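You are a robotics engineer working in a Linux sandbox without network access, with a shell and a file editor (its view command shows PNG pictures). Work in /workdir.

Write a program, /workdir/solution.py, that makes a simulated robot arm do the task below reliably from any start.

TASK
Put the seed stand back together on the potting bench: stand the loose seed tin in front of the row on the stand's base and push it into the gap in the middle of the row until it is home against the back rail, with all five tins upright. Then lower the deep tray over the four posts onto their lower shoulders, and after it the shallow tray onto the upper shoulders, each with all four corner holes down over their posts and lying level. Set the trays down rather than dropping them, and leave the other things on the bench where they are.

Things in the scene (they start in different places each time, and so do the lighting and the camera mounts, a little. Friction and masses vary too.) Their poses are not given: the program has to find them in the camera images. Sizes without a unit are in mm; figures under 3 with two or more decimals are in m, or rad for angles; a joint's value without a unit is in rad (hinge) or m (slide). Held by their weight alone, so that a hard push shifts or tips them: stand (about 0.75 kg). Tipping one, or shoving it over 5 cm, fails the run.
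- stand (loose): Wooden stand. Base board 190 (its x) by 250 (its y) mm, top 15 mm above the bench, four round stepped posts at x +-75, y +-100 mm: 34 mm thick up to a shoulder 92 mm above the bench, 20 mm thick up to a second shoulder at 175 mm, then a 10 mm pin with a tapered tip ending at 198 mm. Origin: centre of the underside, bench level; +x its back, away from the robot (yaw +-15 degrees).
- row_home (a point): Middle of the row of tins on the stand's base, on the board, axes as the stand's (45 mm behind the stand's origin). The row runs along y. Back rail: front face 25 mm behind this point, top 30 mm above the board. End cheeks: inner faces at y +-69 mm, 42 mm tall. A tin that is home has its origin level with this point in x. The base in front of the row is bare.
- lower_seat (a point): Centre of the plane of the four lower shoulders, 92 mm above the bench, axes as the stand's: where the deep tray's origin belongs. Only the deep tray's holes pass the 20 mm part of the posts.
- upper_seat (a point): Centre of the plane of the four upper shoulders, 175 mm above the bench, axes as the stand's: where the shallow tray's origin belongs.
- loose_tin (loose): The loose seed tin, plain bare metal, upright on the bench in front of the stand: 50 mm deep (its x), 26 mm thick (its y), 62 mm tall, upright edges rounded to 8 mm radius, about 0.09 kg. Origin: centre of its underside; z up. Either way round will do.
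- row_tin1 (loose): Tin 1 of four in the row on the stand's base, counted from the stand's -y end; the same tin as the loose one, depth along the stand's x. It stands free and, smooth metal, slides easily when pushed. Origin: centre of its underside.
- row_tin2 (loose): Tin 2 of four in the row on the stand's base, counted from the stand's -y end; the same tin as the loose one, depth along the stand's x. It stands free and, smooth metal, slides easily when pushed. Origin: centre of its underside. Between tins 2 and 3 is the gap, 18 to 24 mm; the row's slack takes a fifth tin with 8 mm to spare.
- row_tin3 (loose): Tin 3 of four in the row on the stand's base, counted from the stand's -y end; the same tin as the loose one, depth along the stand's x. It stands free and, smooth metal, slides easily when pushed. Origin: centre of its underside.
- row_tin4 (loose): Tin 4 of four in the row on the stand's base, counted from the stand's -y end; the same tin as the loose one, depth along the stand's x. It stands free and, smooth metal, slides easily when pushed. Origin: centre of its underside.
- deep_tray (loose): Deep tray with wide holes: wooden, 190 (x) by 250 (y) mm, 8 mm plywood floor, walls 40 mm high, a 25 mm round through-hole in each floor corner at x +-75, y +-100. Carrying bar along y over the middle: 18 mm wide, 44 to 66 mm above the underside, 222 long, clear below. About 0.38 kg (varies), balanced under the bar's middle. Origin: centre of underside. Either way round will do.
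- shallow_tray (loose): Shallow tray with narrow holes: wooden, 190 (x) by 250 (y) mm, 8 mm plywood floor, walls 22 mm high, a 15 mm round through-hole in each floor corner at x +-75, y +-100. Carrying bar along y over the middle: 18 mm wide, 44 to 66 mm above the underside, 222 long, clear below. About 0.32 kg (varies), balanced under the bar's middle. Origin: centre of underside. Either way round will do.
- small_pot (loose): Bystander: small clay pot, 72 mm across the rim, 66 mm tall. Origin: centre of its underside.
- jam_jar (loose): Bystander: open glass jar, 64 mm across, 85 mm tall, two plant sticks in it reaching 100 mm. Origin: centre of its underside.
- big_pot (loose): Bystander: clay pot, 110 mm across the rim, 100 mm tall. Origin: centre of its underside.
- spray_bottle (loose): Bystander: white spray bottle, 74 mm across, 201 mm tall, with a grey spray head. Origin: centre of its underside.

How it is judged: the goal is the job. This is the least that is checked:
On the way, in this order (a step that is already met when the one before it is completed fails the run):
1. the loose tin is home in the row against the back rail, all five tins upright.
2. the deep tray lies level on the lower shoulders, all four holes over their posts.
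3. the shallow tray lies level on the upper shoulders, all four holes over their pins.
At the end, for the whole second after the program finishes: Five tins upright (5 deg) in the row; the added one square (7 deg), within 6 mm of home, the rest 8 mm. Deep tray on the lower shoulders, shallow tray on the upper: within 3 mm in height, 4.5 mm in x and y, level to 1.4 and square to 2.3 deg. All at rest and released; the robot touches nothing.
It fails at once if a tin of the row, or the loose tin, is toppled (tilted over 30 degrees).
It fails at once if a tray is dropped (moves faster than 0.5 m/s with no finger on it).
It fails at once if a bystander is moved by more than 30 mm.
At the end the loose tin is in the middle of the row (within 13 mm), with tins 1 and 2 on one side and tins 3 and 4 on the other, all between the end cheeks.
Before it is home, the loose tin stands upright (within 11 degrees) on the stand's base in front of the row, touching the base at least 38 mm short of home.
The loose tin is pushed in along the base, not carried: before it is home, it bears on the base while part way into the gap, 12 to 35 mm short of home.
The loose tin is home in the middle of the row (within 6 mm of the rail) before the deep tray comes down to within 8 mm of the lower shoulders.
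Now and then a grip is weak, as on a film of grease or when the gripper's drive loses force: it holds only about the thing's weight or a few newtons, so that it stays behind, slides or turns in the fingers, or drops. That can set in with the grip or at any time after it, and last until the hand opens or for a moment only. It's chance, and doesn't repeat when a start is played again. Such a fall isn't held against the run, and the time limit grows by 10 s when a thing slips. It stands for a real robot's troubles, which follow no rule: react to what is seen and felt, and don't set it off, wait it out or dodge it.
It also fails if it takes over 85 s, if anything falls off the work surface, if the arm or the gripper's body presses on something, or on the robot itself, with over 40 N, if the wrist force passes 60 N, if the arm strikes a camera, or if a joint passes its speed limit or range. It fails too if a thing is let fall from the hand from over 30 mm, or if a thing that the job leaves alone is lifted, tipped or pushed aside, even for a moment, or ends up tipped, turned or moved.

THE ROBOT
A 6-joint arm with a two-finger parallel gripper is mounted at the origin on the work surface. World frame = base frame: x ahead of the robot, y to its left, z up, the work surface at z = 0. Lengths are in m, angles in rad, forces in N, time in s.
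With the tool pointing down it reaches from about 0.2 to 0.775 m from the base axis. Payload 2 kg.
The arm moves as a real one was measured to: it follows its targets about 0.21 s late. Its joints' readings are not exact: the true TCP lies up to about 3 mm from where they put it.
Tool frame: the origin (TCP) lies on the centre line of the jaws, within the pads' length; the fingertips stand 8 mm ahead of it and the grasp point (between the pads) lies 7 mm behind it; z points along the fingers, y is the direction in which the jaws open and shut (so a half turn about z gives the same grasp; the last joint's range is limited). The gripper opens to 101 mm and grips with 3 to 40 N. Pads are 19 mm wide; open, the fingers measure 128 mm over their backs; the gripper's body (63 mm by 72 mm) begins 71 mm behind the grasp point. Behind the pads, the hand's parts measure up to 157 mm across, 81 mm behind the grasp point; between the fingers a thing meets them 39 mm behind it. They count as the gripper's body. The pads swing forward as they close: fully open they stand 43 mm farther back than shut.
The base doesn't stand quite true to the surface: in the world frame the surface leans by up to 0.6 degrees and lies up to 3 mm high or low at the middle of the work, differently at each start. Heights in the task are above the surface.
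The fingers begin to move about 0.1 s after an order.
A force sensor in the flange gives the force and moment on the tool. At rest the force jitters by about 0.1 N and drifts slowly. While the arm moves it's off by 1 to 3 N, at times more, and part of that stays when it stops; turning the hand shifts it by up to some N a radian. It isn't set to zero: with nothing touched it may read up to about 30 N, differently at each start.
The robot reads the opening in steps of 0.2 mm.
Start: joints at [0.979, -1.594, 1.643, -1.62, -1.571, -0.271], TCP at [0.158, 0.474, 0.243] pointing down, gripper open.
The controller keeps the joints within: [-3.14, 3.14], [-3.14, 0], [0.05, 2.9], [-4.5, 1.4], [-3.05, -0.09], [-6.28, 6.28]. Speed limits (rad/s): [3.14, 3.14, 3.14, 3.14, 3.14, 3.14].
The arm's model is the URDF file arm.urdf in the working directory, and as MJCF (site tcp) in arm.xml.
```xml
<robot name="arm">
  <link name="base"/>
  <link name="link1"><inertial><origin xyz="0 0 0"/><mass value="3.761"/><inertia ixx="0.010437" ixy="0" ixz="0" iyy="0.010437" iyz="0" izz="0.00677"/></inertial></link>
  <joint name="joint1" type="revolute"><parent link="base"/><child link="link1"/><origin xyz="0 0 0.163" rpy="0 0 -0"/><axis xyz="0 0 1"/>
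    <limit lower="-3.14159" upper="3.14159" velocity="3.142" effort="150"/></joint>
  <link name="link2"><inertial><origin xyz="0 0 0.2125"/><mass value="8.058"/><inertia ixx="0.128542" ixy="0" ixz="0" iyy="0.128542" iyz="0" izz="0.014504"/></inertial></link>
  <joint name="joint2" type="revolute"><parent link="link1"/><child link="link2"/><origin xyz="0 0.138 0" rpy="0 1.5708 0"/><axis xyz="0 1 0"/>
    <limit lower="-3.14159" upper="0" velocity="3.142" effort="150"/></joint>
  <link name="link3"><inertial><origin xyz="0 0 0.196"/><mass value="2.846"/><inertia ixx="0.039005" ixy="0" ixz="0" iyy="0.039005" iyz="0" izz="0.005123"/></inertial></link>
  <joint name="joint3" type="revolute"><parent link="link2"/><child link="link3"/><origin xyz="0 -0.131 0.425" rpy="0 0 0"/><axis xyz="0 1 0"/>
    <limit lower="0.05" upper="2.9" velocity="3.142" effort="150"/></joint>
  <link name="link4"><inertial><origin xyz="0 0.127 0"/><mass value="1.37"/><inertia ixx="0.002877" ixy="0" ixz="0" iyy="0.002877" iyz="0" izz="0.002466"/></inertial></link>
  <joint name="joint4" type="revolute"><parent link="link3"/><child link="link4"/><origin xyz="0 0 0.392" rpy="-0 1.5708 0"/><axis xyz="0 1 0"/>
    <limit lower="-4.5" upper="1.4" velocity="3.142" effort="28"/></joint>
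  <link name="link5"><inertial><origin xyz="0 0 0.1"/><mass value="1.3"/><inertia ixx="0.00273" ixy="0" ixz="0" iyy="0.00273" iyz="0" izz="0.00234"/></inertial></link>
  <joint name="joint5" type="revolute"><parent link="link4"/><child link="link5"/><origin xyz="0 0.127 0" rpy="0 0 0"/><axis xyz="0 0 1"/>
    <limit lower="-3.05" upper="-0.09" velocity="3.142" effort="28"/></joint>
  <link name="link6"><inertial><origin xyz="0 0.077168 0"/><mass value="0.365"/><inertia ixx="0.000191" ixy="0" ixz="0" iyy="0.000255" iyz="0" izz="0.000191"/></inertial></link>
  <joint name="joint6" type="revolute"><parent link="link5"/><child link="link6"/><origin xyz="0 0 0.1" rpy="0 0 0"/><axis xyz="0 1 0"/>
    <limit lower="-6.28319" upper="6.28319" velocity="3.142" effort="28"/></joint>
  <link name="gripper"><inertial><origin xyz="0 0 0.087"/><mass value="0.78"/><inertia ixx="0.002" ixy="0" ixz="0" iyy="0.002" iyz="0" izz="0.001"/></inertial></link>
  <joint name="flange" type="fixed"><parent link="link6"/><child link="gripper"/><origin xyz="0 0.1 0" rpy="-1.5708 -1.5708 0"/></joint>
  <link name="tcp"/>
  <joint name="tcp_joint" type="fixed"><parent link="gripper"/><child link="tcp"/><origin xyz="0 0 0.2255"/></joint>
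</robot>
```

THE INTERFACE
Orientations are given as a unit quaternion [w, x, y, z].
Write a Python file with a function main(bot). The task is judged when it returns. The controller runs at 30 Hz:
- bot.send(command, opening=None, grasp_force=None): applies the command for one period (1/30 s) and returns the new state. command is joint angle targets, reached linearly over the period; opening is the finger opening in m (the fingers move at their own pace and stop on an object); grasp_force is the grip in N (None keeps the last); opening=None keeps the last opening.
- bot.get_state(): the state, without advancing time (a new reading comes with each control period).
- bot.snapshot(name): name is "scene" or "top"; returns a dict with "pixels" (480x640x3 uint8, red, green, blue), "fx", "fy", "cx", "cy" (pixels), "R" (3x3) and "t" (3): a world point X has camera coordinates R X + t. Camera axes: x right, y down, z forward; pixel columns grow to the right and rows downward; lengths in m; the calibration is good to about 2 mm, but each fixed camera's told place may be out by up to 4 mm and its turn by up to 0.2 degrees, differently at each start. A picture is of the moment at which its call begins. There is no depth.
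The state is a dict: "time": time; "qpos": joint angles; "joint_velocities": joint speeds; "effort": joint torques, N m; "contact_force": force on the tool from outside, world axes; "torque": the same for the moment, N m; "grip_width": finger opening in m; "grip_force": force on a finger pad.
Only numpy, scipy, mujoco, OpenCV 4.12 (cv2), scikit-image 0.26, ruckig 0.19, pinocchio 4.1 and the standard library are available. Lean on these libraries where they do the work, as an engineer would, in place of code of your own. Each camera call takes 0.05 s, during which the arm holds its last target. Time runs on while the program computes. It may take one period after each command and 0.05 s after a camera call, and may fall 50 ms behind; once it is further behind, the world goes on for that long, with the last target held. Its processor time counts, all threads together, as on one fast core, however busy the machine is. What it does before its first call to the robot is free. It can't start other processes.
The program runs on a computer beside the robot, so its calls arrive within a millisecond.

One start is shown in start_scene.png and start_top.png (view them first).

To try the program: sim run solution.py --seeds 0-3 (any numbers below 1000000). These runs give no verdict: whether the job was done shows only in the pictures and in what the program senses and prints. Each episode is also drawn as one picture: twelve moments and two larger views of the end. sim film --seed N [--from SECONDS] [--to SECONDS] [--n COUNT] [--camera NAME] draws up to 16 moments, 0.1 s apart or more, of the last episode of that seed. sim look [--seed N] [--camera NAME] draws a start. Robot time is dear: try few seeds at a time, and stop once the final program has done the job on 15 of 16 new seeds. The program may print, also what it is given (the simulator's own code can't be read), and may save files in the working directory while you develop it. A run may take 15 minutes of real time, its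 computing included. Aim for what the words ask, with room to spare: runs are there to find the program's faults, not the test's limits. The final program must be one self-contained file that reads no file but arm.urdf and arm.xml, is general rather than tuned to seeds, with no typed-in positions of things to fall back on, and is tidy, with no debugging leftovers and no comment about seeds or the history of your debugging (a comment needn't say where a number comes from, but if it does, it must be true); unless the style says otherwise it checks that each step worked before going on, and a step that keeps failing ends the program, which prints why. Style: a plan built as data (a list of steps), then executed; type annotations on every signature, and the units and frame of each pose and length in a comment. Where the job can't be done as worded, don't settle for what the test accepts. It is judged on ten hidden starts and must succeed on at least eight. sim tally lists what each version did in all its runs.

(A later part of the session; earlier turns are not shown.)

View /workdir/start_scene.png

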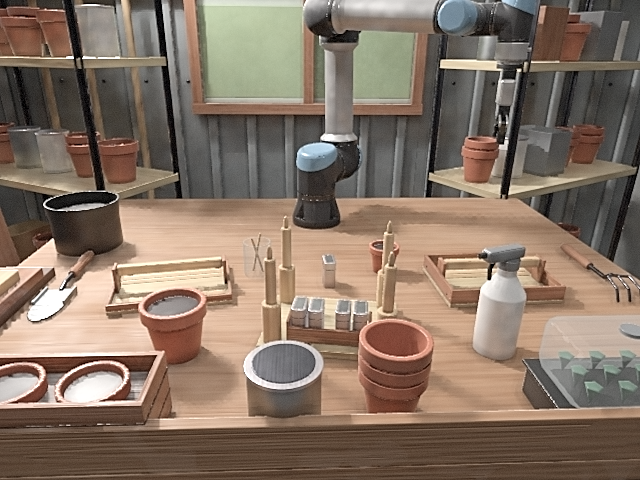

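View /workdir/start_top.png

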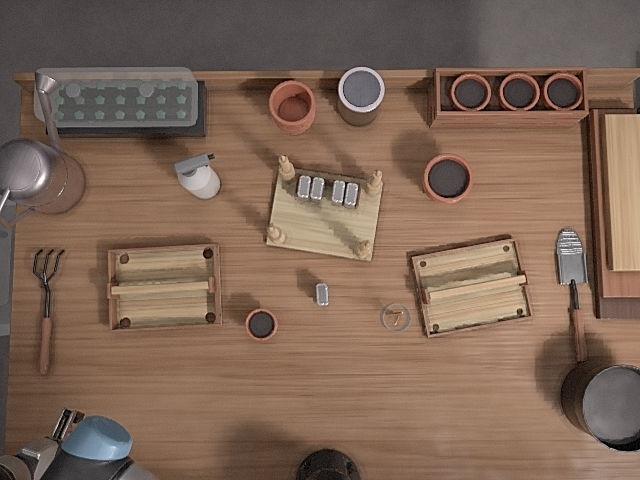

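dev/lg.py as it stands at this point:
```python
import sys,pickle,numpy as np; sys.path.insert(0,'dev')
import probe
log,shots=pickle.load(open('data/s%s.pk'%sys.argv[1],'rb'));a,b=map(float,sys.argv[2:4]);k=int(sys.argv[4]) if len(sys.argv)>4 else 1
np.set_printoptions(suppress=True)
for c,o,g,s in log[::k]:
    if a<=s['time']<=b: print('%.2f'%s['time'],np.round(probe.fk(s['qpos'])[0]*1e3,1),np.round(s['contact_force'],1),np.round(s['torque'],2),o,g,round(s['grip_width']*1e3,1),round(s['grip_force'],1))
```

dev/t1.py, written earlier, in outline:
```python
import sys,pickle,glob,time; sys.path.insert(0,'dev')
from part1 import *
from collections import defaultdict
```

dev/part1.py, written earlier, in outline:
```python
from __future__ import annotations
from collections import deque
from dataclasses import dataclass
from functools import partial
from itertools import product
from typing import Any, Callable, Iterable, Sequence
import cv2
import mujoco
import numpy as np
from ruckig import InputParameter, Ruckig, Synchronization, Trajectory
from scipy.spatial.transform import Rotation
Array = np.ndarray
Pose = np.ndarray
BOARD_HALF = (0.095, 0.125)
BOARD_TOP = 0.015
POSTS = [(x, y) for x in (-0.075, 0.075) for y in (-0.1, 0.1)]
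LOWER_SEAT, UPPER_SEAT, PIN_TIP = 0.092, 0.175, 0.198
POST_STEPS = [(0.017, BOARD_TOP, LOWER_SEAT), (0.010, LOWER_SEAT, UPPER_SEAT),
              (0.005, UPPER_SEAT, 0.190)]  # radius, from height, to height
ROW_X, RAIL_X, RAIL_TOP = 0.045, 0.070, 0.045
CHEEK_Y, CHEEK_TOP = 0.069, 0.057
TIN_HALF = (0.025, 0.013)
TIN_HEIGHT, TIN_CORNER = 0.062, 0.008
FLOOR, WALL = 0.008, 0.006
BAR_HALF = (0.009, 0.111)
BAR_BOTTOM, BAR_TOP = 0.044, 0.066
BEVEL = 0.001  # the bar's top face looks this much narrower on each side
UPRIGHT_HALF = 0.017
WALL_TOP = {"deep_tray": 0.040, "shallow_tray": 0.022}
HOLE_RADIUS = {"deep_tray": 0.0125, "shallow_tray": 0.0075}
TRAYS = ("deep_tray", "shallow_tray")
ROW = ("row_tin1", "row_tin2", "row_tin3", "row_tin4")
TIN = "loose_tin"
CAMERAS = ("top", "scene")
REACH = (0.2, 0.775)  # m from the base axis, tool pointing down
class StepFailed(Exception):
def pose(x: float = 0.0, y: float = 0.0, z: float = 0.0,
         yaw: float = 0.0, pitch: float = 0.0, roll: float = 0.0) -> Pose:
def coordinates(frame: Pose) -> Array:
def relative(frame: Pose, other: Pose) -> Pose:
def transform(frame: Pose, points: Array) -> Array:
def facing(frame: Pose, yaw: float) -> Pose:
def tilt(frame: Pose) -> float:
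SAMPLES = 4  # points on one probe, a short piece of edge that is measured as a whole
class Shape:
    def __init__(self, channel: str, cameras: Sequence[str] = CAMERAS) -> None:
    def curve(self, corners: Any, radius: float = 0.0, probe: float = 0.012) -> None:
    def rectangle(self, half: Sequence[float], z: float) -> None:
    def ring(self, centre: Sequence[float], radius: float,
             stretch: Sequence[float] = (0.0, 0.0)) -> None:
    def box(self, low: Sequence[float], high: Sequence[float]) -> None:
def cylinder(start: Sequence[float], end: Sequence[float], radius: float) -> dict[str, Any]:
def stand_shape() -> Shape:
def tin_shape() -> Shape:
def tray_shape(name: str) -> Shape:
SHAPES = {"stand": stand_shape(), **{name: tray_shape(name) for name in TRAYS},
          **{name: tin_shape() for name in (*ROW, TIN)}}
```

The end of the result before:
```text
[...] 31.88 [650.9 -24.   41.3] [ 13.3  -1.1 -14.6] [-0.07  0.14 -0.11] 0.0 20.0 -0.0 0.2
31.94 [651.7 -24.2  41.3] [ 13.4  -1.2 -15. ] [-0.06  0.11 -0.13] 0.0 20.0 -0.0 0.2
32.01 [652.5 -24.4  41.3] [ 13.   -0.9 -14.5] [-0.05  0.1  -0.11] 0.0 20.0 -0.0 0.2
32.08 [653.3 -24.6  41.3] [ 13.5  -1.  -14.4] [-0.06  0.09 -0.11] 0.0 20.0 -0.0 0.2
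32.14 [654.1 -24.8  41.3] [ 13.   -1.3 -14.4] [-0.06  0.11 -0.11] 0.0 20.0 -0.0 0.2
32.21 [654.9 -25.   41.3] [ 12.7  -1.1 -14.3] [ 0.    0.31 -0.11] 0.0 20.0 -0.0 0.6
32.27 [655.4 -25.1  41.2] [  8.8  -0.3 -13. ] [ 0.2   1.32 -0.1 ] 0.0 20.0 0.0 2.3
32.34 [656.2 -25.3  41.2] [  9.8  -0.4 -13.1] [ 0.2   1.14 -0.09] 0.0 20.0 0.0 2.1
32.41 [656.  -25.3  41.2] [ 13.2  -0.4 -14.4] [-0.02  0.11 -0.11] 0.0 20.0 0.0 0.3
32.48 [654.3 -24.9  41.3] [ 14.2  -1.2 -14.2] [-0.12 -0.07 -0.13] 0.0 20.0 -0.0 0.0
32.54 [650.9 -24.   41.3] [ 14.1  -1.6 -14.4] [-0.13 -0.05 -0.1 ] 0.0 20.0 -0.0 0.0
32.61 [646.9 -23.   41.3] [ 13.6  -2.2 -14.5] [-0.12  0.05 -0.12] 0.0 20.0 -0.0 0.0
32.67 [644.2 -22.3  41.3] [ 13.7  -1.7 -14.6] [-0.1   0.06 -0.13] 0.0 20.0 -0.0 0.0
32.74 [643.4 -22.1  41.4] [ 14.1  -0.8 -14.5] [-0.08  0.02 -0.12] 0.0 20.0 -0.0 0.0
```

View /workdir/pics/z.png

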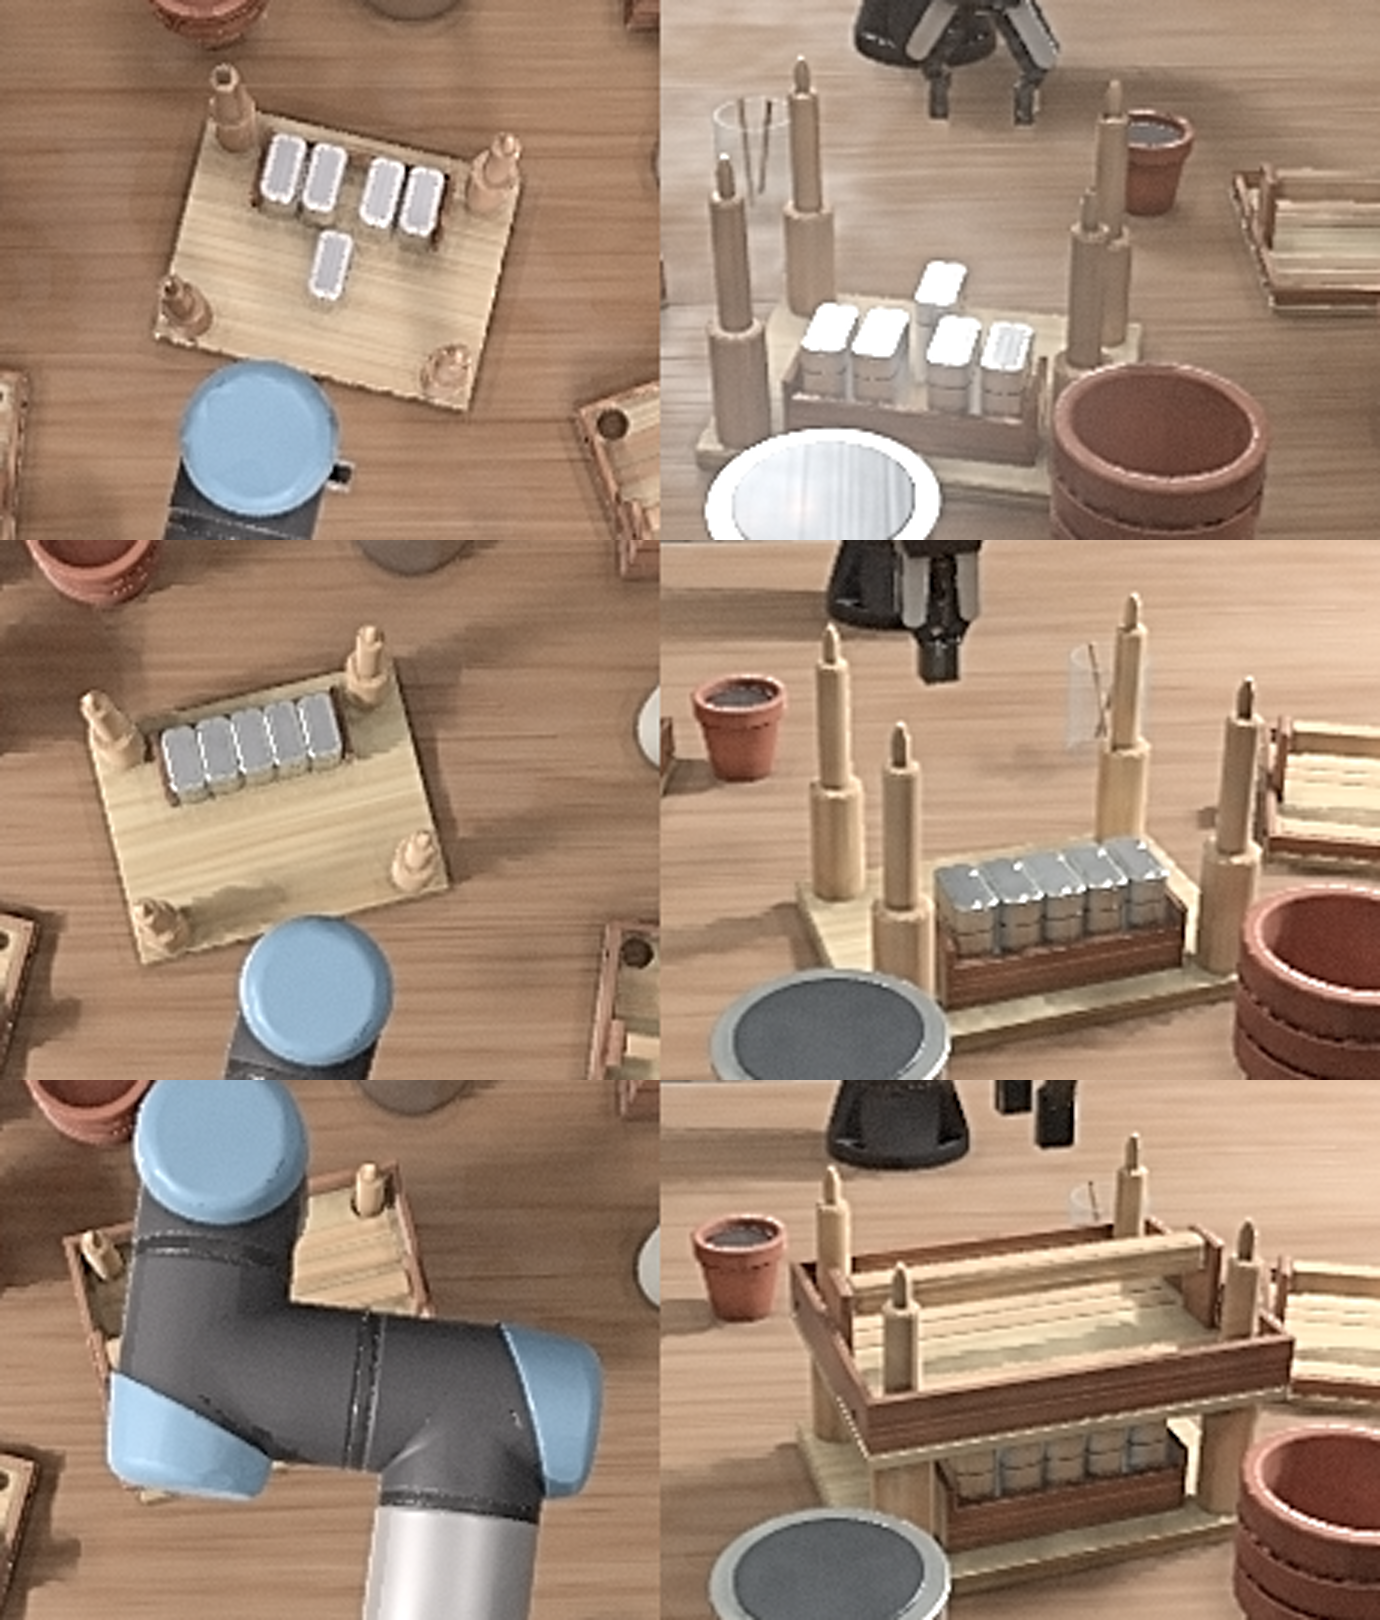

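```bash
cd /workdir; python dev/lg.py 0 18.8 21.0 2; cat > dev/t3.py <<'E'
import sys; sys.path.insert(0,'dev')
from t1 import *
import part1
def load(seed):
    log,shots=pickle.load(open('data/s%s.pk'%seed,'rb'));return [(shots[i][1],shots[i][2],shots[i+1][2]) for i in range(0,len(shots),2)]
def show(E,s,t=None):
    if t is not None: s=min(s,key=lambda s:abs(s[0]['time']-t))
    E.show({'top':Picture([s[1]]),'scene':Picture([s[2]])},s[0]['qpos']);return s
if __name__=='__main__':
  ims=[]
  for seed,t in ((0,34),(1,20.9),(1,26.1)):
    S=load(seed);E=Eyes();show(E,S[0]);E.survey();s=show(E,S,t);E.refine({'stand':LYING_DOUBT},['stand'])
    P=E.pictures['top'];P.channels['grey']=100*P.channels['blue']/P.channels['red'];P.channels['mix']=P.channels['blue']**3/P.channels['red']**2
    row=[]
    G=transform(E.poses['stand'],cells(np.arange(.09,-.02,-.0004),np.arange(.08,-.08,-.0004),.077))
    for ch in('blue','grey','mix'):
        a=P.sample(ch,E.project('top',G));row.append((a-a.min())/np.ptp(a)*255)
        for n in (*ROW,TIN): SHAPES[n].channel=ch
        for name, place in zip((*ROW, TIN), (-2, -1, 1, 2, 0)):
            E.poses[name] = E.poses['stand'] @ pose(ROW_X - 0.001, place * 0.0275, BOARD_TOP)
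        for n in (*ROW,TIN): E.snap(n,CAMERAS,x=(.028,.001),y=(.004,.001),yaw=(.09,.03))
        r=E.refine(dict.fromkeys((*ROW,TIN),LYING_DOUBT),(*ROW,TIN))
        print(seed,ch,[((coordinates(relative(E.poses['stand'],E.poses[n]))*U)[[0,1,3]].round(1).tolist(),round(r[n],2)) for n in r])
    for n in (*ROW,TIN): SHAPES[n].channel='blue'
    ims.append(np.hstack(row))
  cv2.imwrite('pics/z.png',np.vstack(ims).astype(np.uint8))
E
python dev/t3.py
```

View /workdir/pics/z.png

```text
18.81 [629.9 -14.4  53.1] [ 14.   -1.1 -16.4] [-0.21 -0.41 -0.13] 0.0 20.0 32.4 0.0
18.88 [629.9 -14.5  53.2] [ 14.5  -1.6 -16.1] [-0.3  -0.58 -0.12] 0.0 20.0 25.6 17.8
18.94 [629.9 -14.4  53.2] [ 14.3  -1.7 -16.1] [-0.24 -0.46 -0.12] 0.0 20.0 25.6 18.0
19.01 [629.9 -14.4  53.2] [ 14.2  -1.4 -16.8] [-0.23 -0.47 -0.13] 0.0 20.0 25.6 18.0
19.07 [629.9 -14.5  53.2] [ 14.2  -1.8 -17.2] [-0.22 -0.45 -0.12] 0.0 20.0 25.6 17.9
19.14 [629.8 -14.7  53.7] [ 13.5  -1.2 -17.4] [-0.13 -0.42 -0.11] 0.0 20.0 26.0 3.4
19.21 [630.1 -15.6  55.2] [ 13.5  -0.7 -16.9] [-0.13 -0.4  -0.13] 0.0 20.0 26.0 2.7
19.27 [630.5 -16.5  56.8] [ 13.4  -1.1 -17.1] [-0.17 -0.41 -0.12] 0.0 20.0 26.0 2.7
19.34 [630.6 -16.9  57.3] [ 13.5  -1.1 -17.7] [-0.17 -0.39 -0.12] 0.0 20.0 26.0 2.6
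19.41 [630.6 -16.9  57.3] [ 13.5  -1.1 -17.1] [-0.17 -0.45 -0.11] 0.0 20.0 26.0 2.6
19.48 [630.6 -16.9  57.3] [ 13.5  -1.3 -17.5] [-0.18 -0.41 -0.14] 0.0 20.0 26.0 2.7
19.54 [630.6 -16.9  57.2] [ 13.6  -1.5 -17. ] [-0.19 -0.41 -0.14] 0.0 20.0 26.0 2.7
19.61 [630.6 -16.8  57.2] [ 13.7  -1.  -17.2] [-0.2  -0.42 -0.12] 0.0 20.0 26.0 2.7
19.68 [630.6 -16.8  57.2] [ 13.6  -1.3 -17.2] [-0.18 -0.4  -0.13] 0.0 20.0 26.0 2.6
19.74 [630.6 -16.8  57.2] [ 13.4  -1.3 -16.9] [-0.19 -0.38 -0.11] 0.0 20.0 26.0 2.6
19.81 [630.6 -16.8  57.1] [ 14.   -1.1 -17. ] [-0.17 -0.38 -0.12] 0.0 20.0 26.0 2.6
19.88 [630.6 -16.8  56.7] [ 13.2  -1.3 -17. ] [-0.17 -0.37 -0.13] 0.0 20.0 26.0 2.7
19.94 [630.6 -16.8  55.9] [ 13.6  -1.1 -16.7] [-0.16 -0.41 -0.12] 0.0 20.0 26.0 2.6
20.01 [630.6 -16.8  55.1] [ 13.6  -0.9 -16.8] [-0.15 -0.41 -0.12] 0.0 20.0 26.0 2.6
20.07 [630.6 -16.8  54.3] [ 14.   -0.7 -16.5] [-0.14 -0.42 -0.12] 0.0 20.0 26.0 2.6
20.14 [630.6 -16.8  53.5] [ 13.7  -1.3 -16.2] [-0.14 -0.43 -0.13] 0.0 20.0 26.0 2.6
20.21 [630.6 -16.8  52.6] [ 13.7  -0.8 -16.3] [-0.13 -0.41 -0.13] 0.0 20.0 26.0 2.6
20.27 [630.6 -16.8  51.8] [ 13.9  -1.5 -16.5] [-0.14 -0.42 -0.12] 0.0 20.0 26.0 2.6
20.34 [630.6 -16.8  51. ] [ 14.1  -1.5 -16.2] [-0.12 -0.42 -0.12] 0.0 20.0 26.0 2.6
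20.41 [630.6 -16.8  50.2] [ 13.7  -0.9 -16.2] [-0.12 -0.44 -0.12] 0.0 20.0 26.0 2.6
20.48 [630.6 -16.7  49.4] [ 14.3  -1.2 -16.2] [-0.12 -0.43 -0.15] 0.0 20.0 26.0 2.6
20.54 [630.6 -16.7  48.6] [ 14.3  -1.3 -16.1] [-0.11 -0.42 -0.14] 0.0 20.0 26.0 2.6
20.61 [630.6 -16.7  48.1] [ 14.4  -1.1 -16.4] [-0.11 -0.43 -0.13] 0.0 20.0 26.0 2.6
20.68 [630.6 -16.7  48. ] [ 14.4  -1.1 -16.6] [-0.11 -0.43 -0.13] 0.0 20.0 26.0 2.6
20.74 [630.6 -16.7  48.1] [ 14.1  -1.3 -17. ] [-0.14 -0.42 -0.12] 0.0 20.0 26.0 2.6
20.81 [630.6 -16.7  48.1] [ 14.1  -1.2 -17. ] [-0.13 -0.43 -0.14] 0.0 20.0 26.0 2.6
20.88 [630.6 -16.7  48.1] [ 14.4  -1.4 -16.7] [-0.15 -0.42 -0.13] 0.048 20.0 26.0 2.6
20.94 [630.6 -16.8  48.1] [ 14.2  -1.6 -16.5] [-0.2  -0.38 -0.14] 0.048 20.0 29.0 0.0
0 blue [([44.4, -52.6, 2.4], 0.71), ([44.2, -24.9, 2.0], 0.82), ([44.4, 28.5, 0.3], 0.82), ([44.6, 54.4, -0.6], 1.0), ([44.5, 1.4, 1.7], 0.88)]
0 grey [([44.4, -53.5, 2.6], 0.71), ([44.8, -26.5, -0.1], 0.41), ([44.7, 27.1, -2.6], 0.35), ([44.8, 55.2, -0.7], 0.71), ([44.9, 0.2, 0.9], 0.35)]
0 mix [([44.4, -52.4, 2.1], 0.71), ([44.1, -24.8, 2.1], 0.82), ([44.5, 28.5, 0.1], 0.88), ([44.6, 54.2, -0.4], 0.94), ([44.5, 1.5, 1.7], 0.82)]
1 blue [([42.9, -54.1, -0.8], 1.0), ([43.9, -29.2, 3.7], 0.71), ([44.0, 25.9, -2.7], 0.94), ([43.1, 53.3, -1.7], 1.0), ([44.0, -0.7, 0.1], 0.82)]
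1 grey [([42.5, -55.1, -2.0], 0.71), ([43.9, -26.4, -1.7], 0.41), ([44.2, 26.4, -3.2], 0.41), ([43.4, 53.9, -2.7], 0.71), ([44.2, -0.4, -1.1], 0.35)]
1 mix [([42.8, -54.0, -0.6], 0.94), ([43.1, -28.3, -2.0], 0.76), ([43.9, 25.9, -2.6], 0.94), ([43.0, 53.2, -1.6], 1.0), ([43.9, -0.7, 0.0], 0.94)]
1 blue [([42.4, -54.0, -0.6], 0.94), ([43.9, -29.5, 6.3], 0.82), ([43.8, 25.9, -2.1], 1.0), ([42.6, 53.4, -1.8], 0.94), ([43.8, -0.8, 0.8], 0.65)]
1 grey [([42.4, -55.0, -1.3], 0.59), ([44.1, -26.6, -1.2], 0.41), ([44.2, 26.6, -3.6], 0.35), ([43.1, 54.1, -1.9], 0.76), ([44.5, -0.1, -2.0], 0.35)]
1 mix [([42.5, -53.9, -0.6], 0.94), ([43.9, -29.3, 5.5], 0.65), ([43.8, 25.9, -2.2], 1.0), ([42.7, 53.3, -1.6], 1.0), ([43.9, -0.7, 0.1], 0.71)]
```

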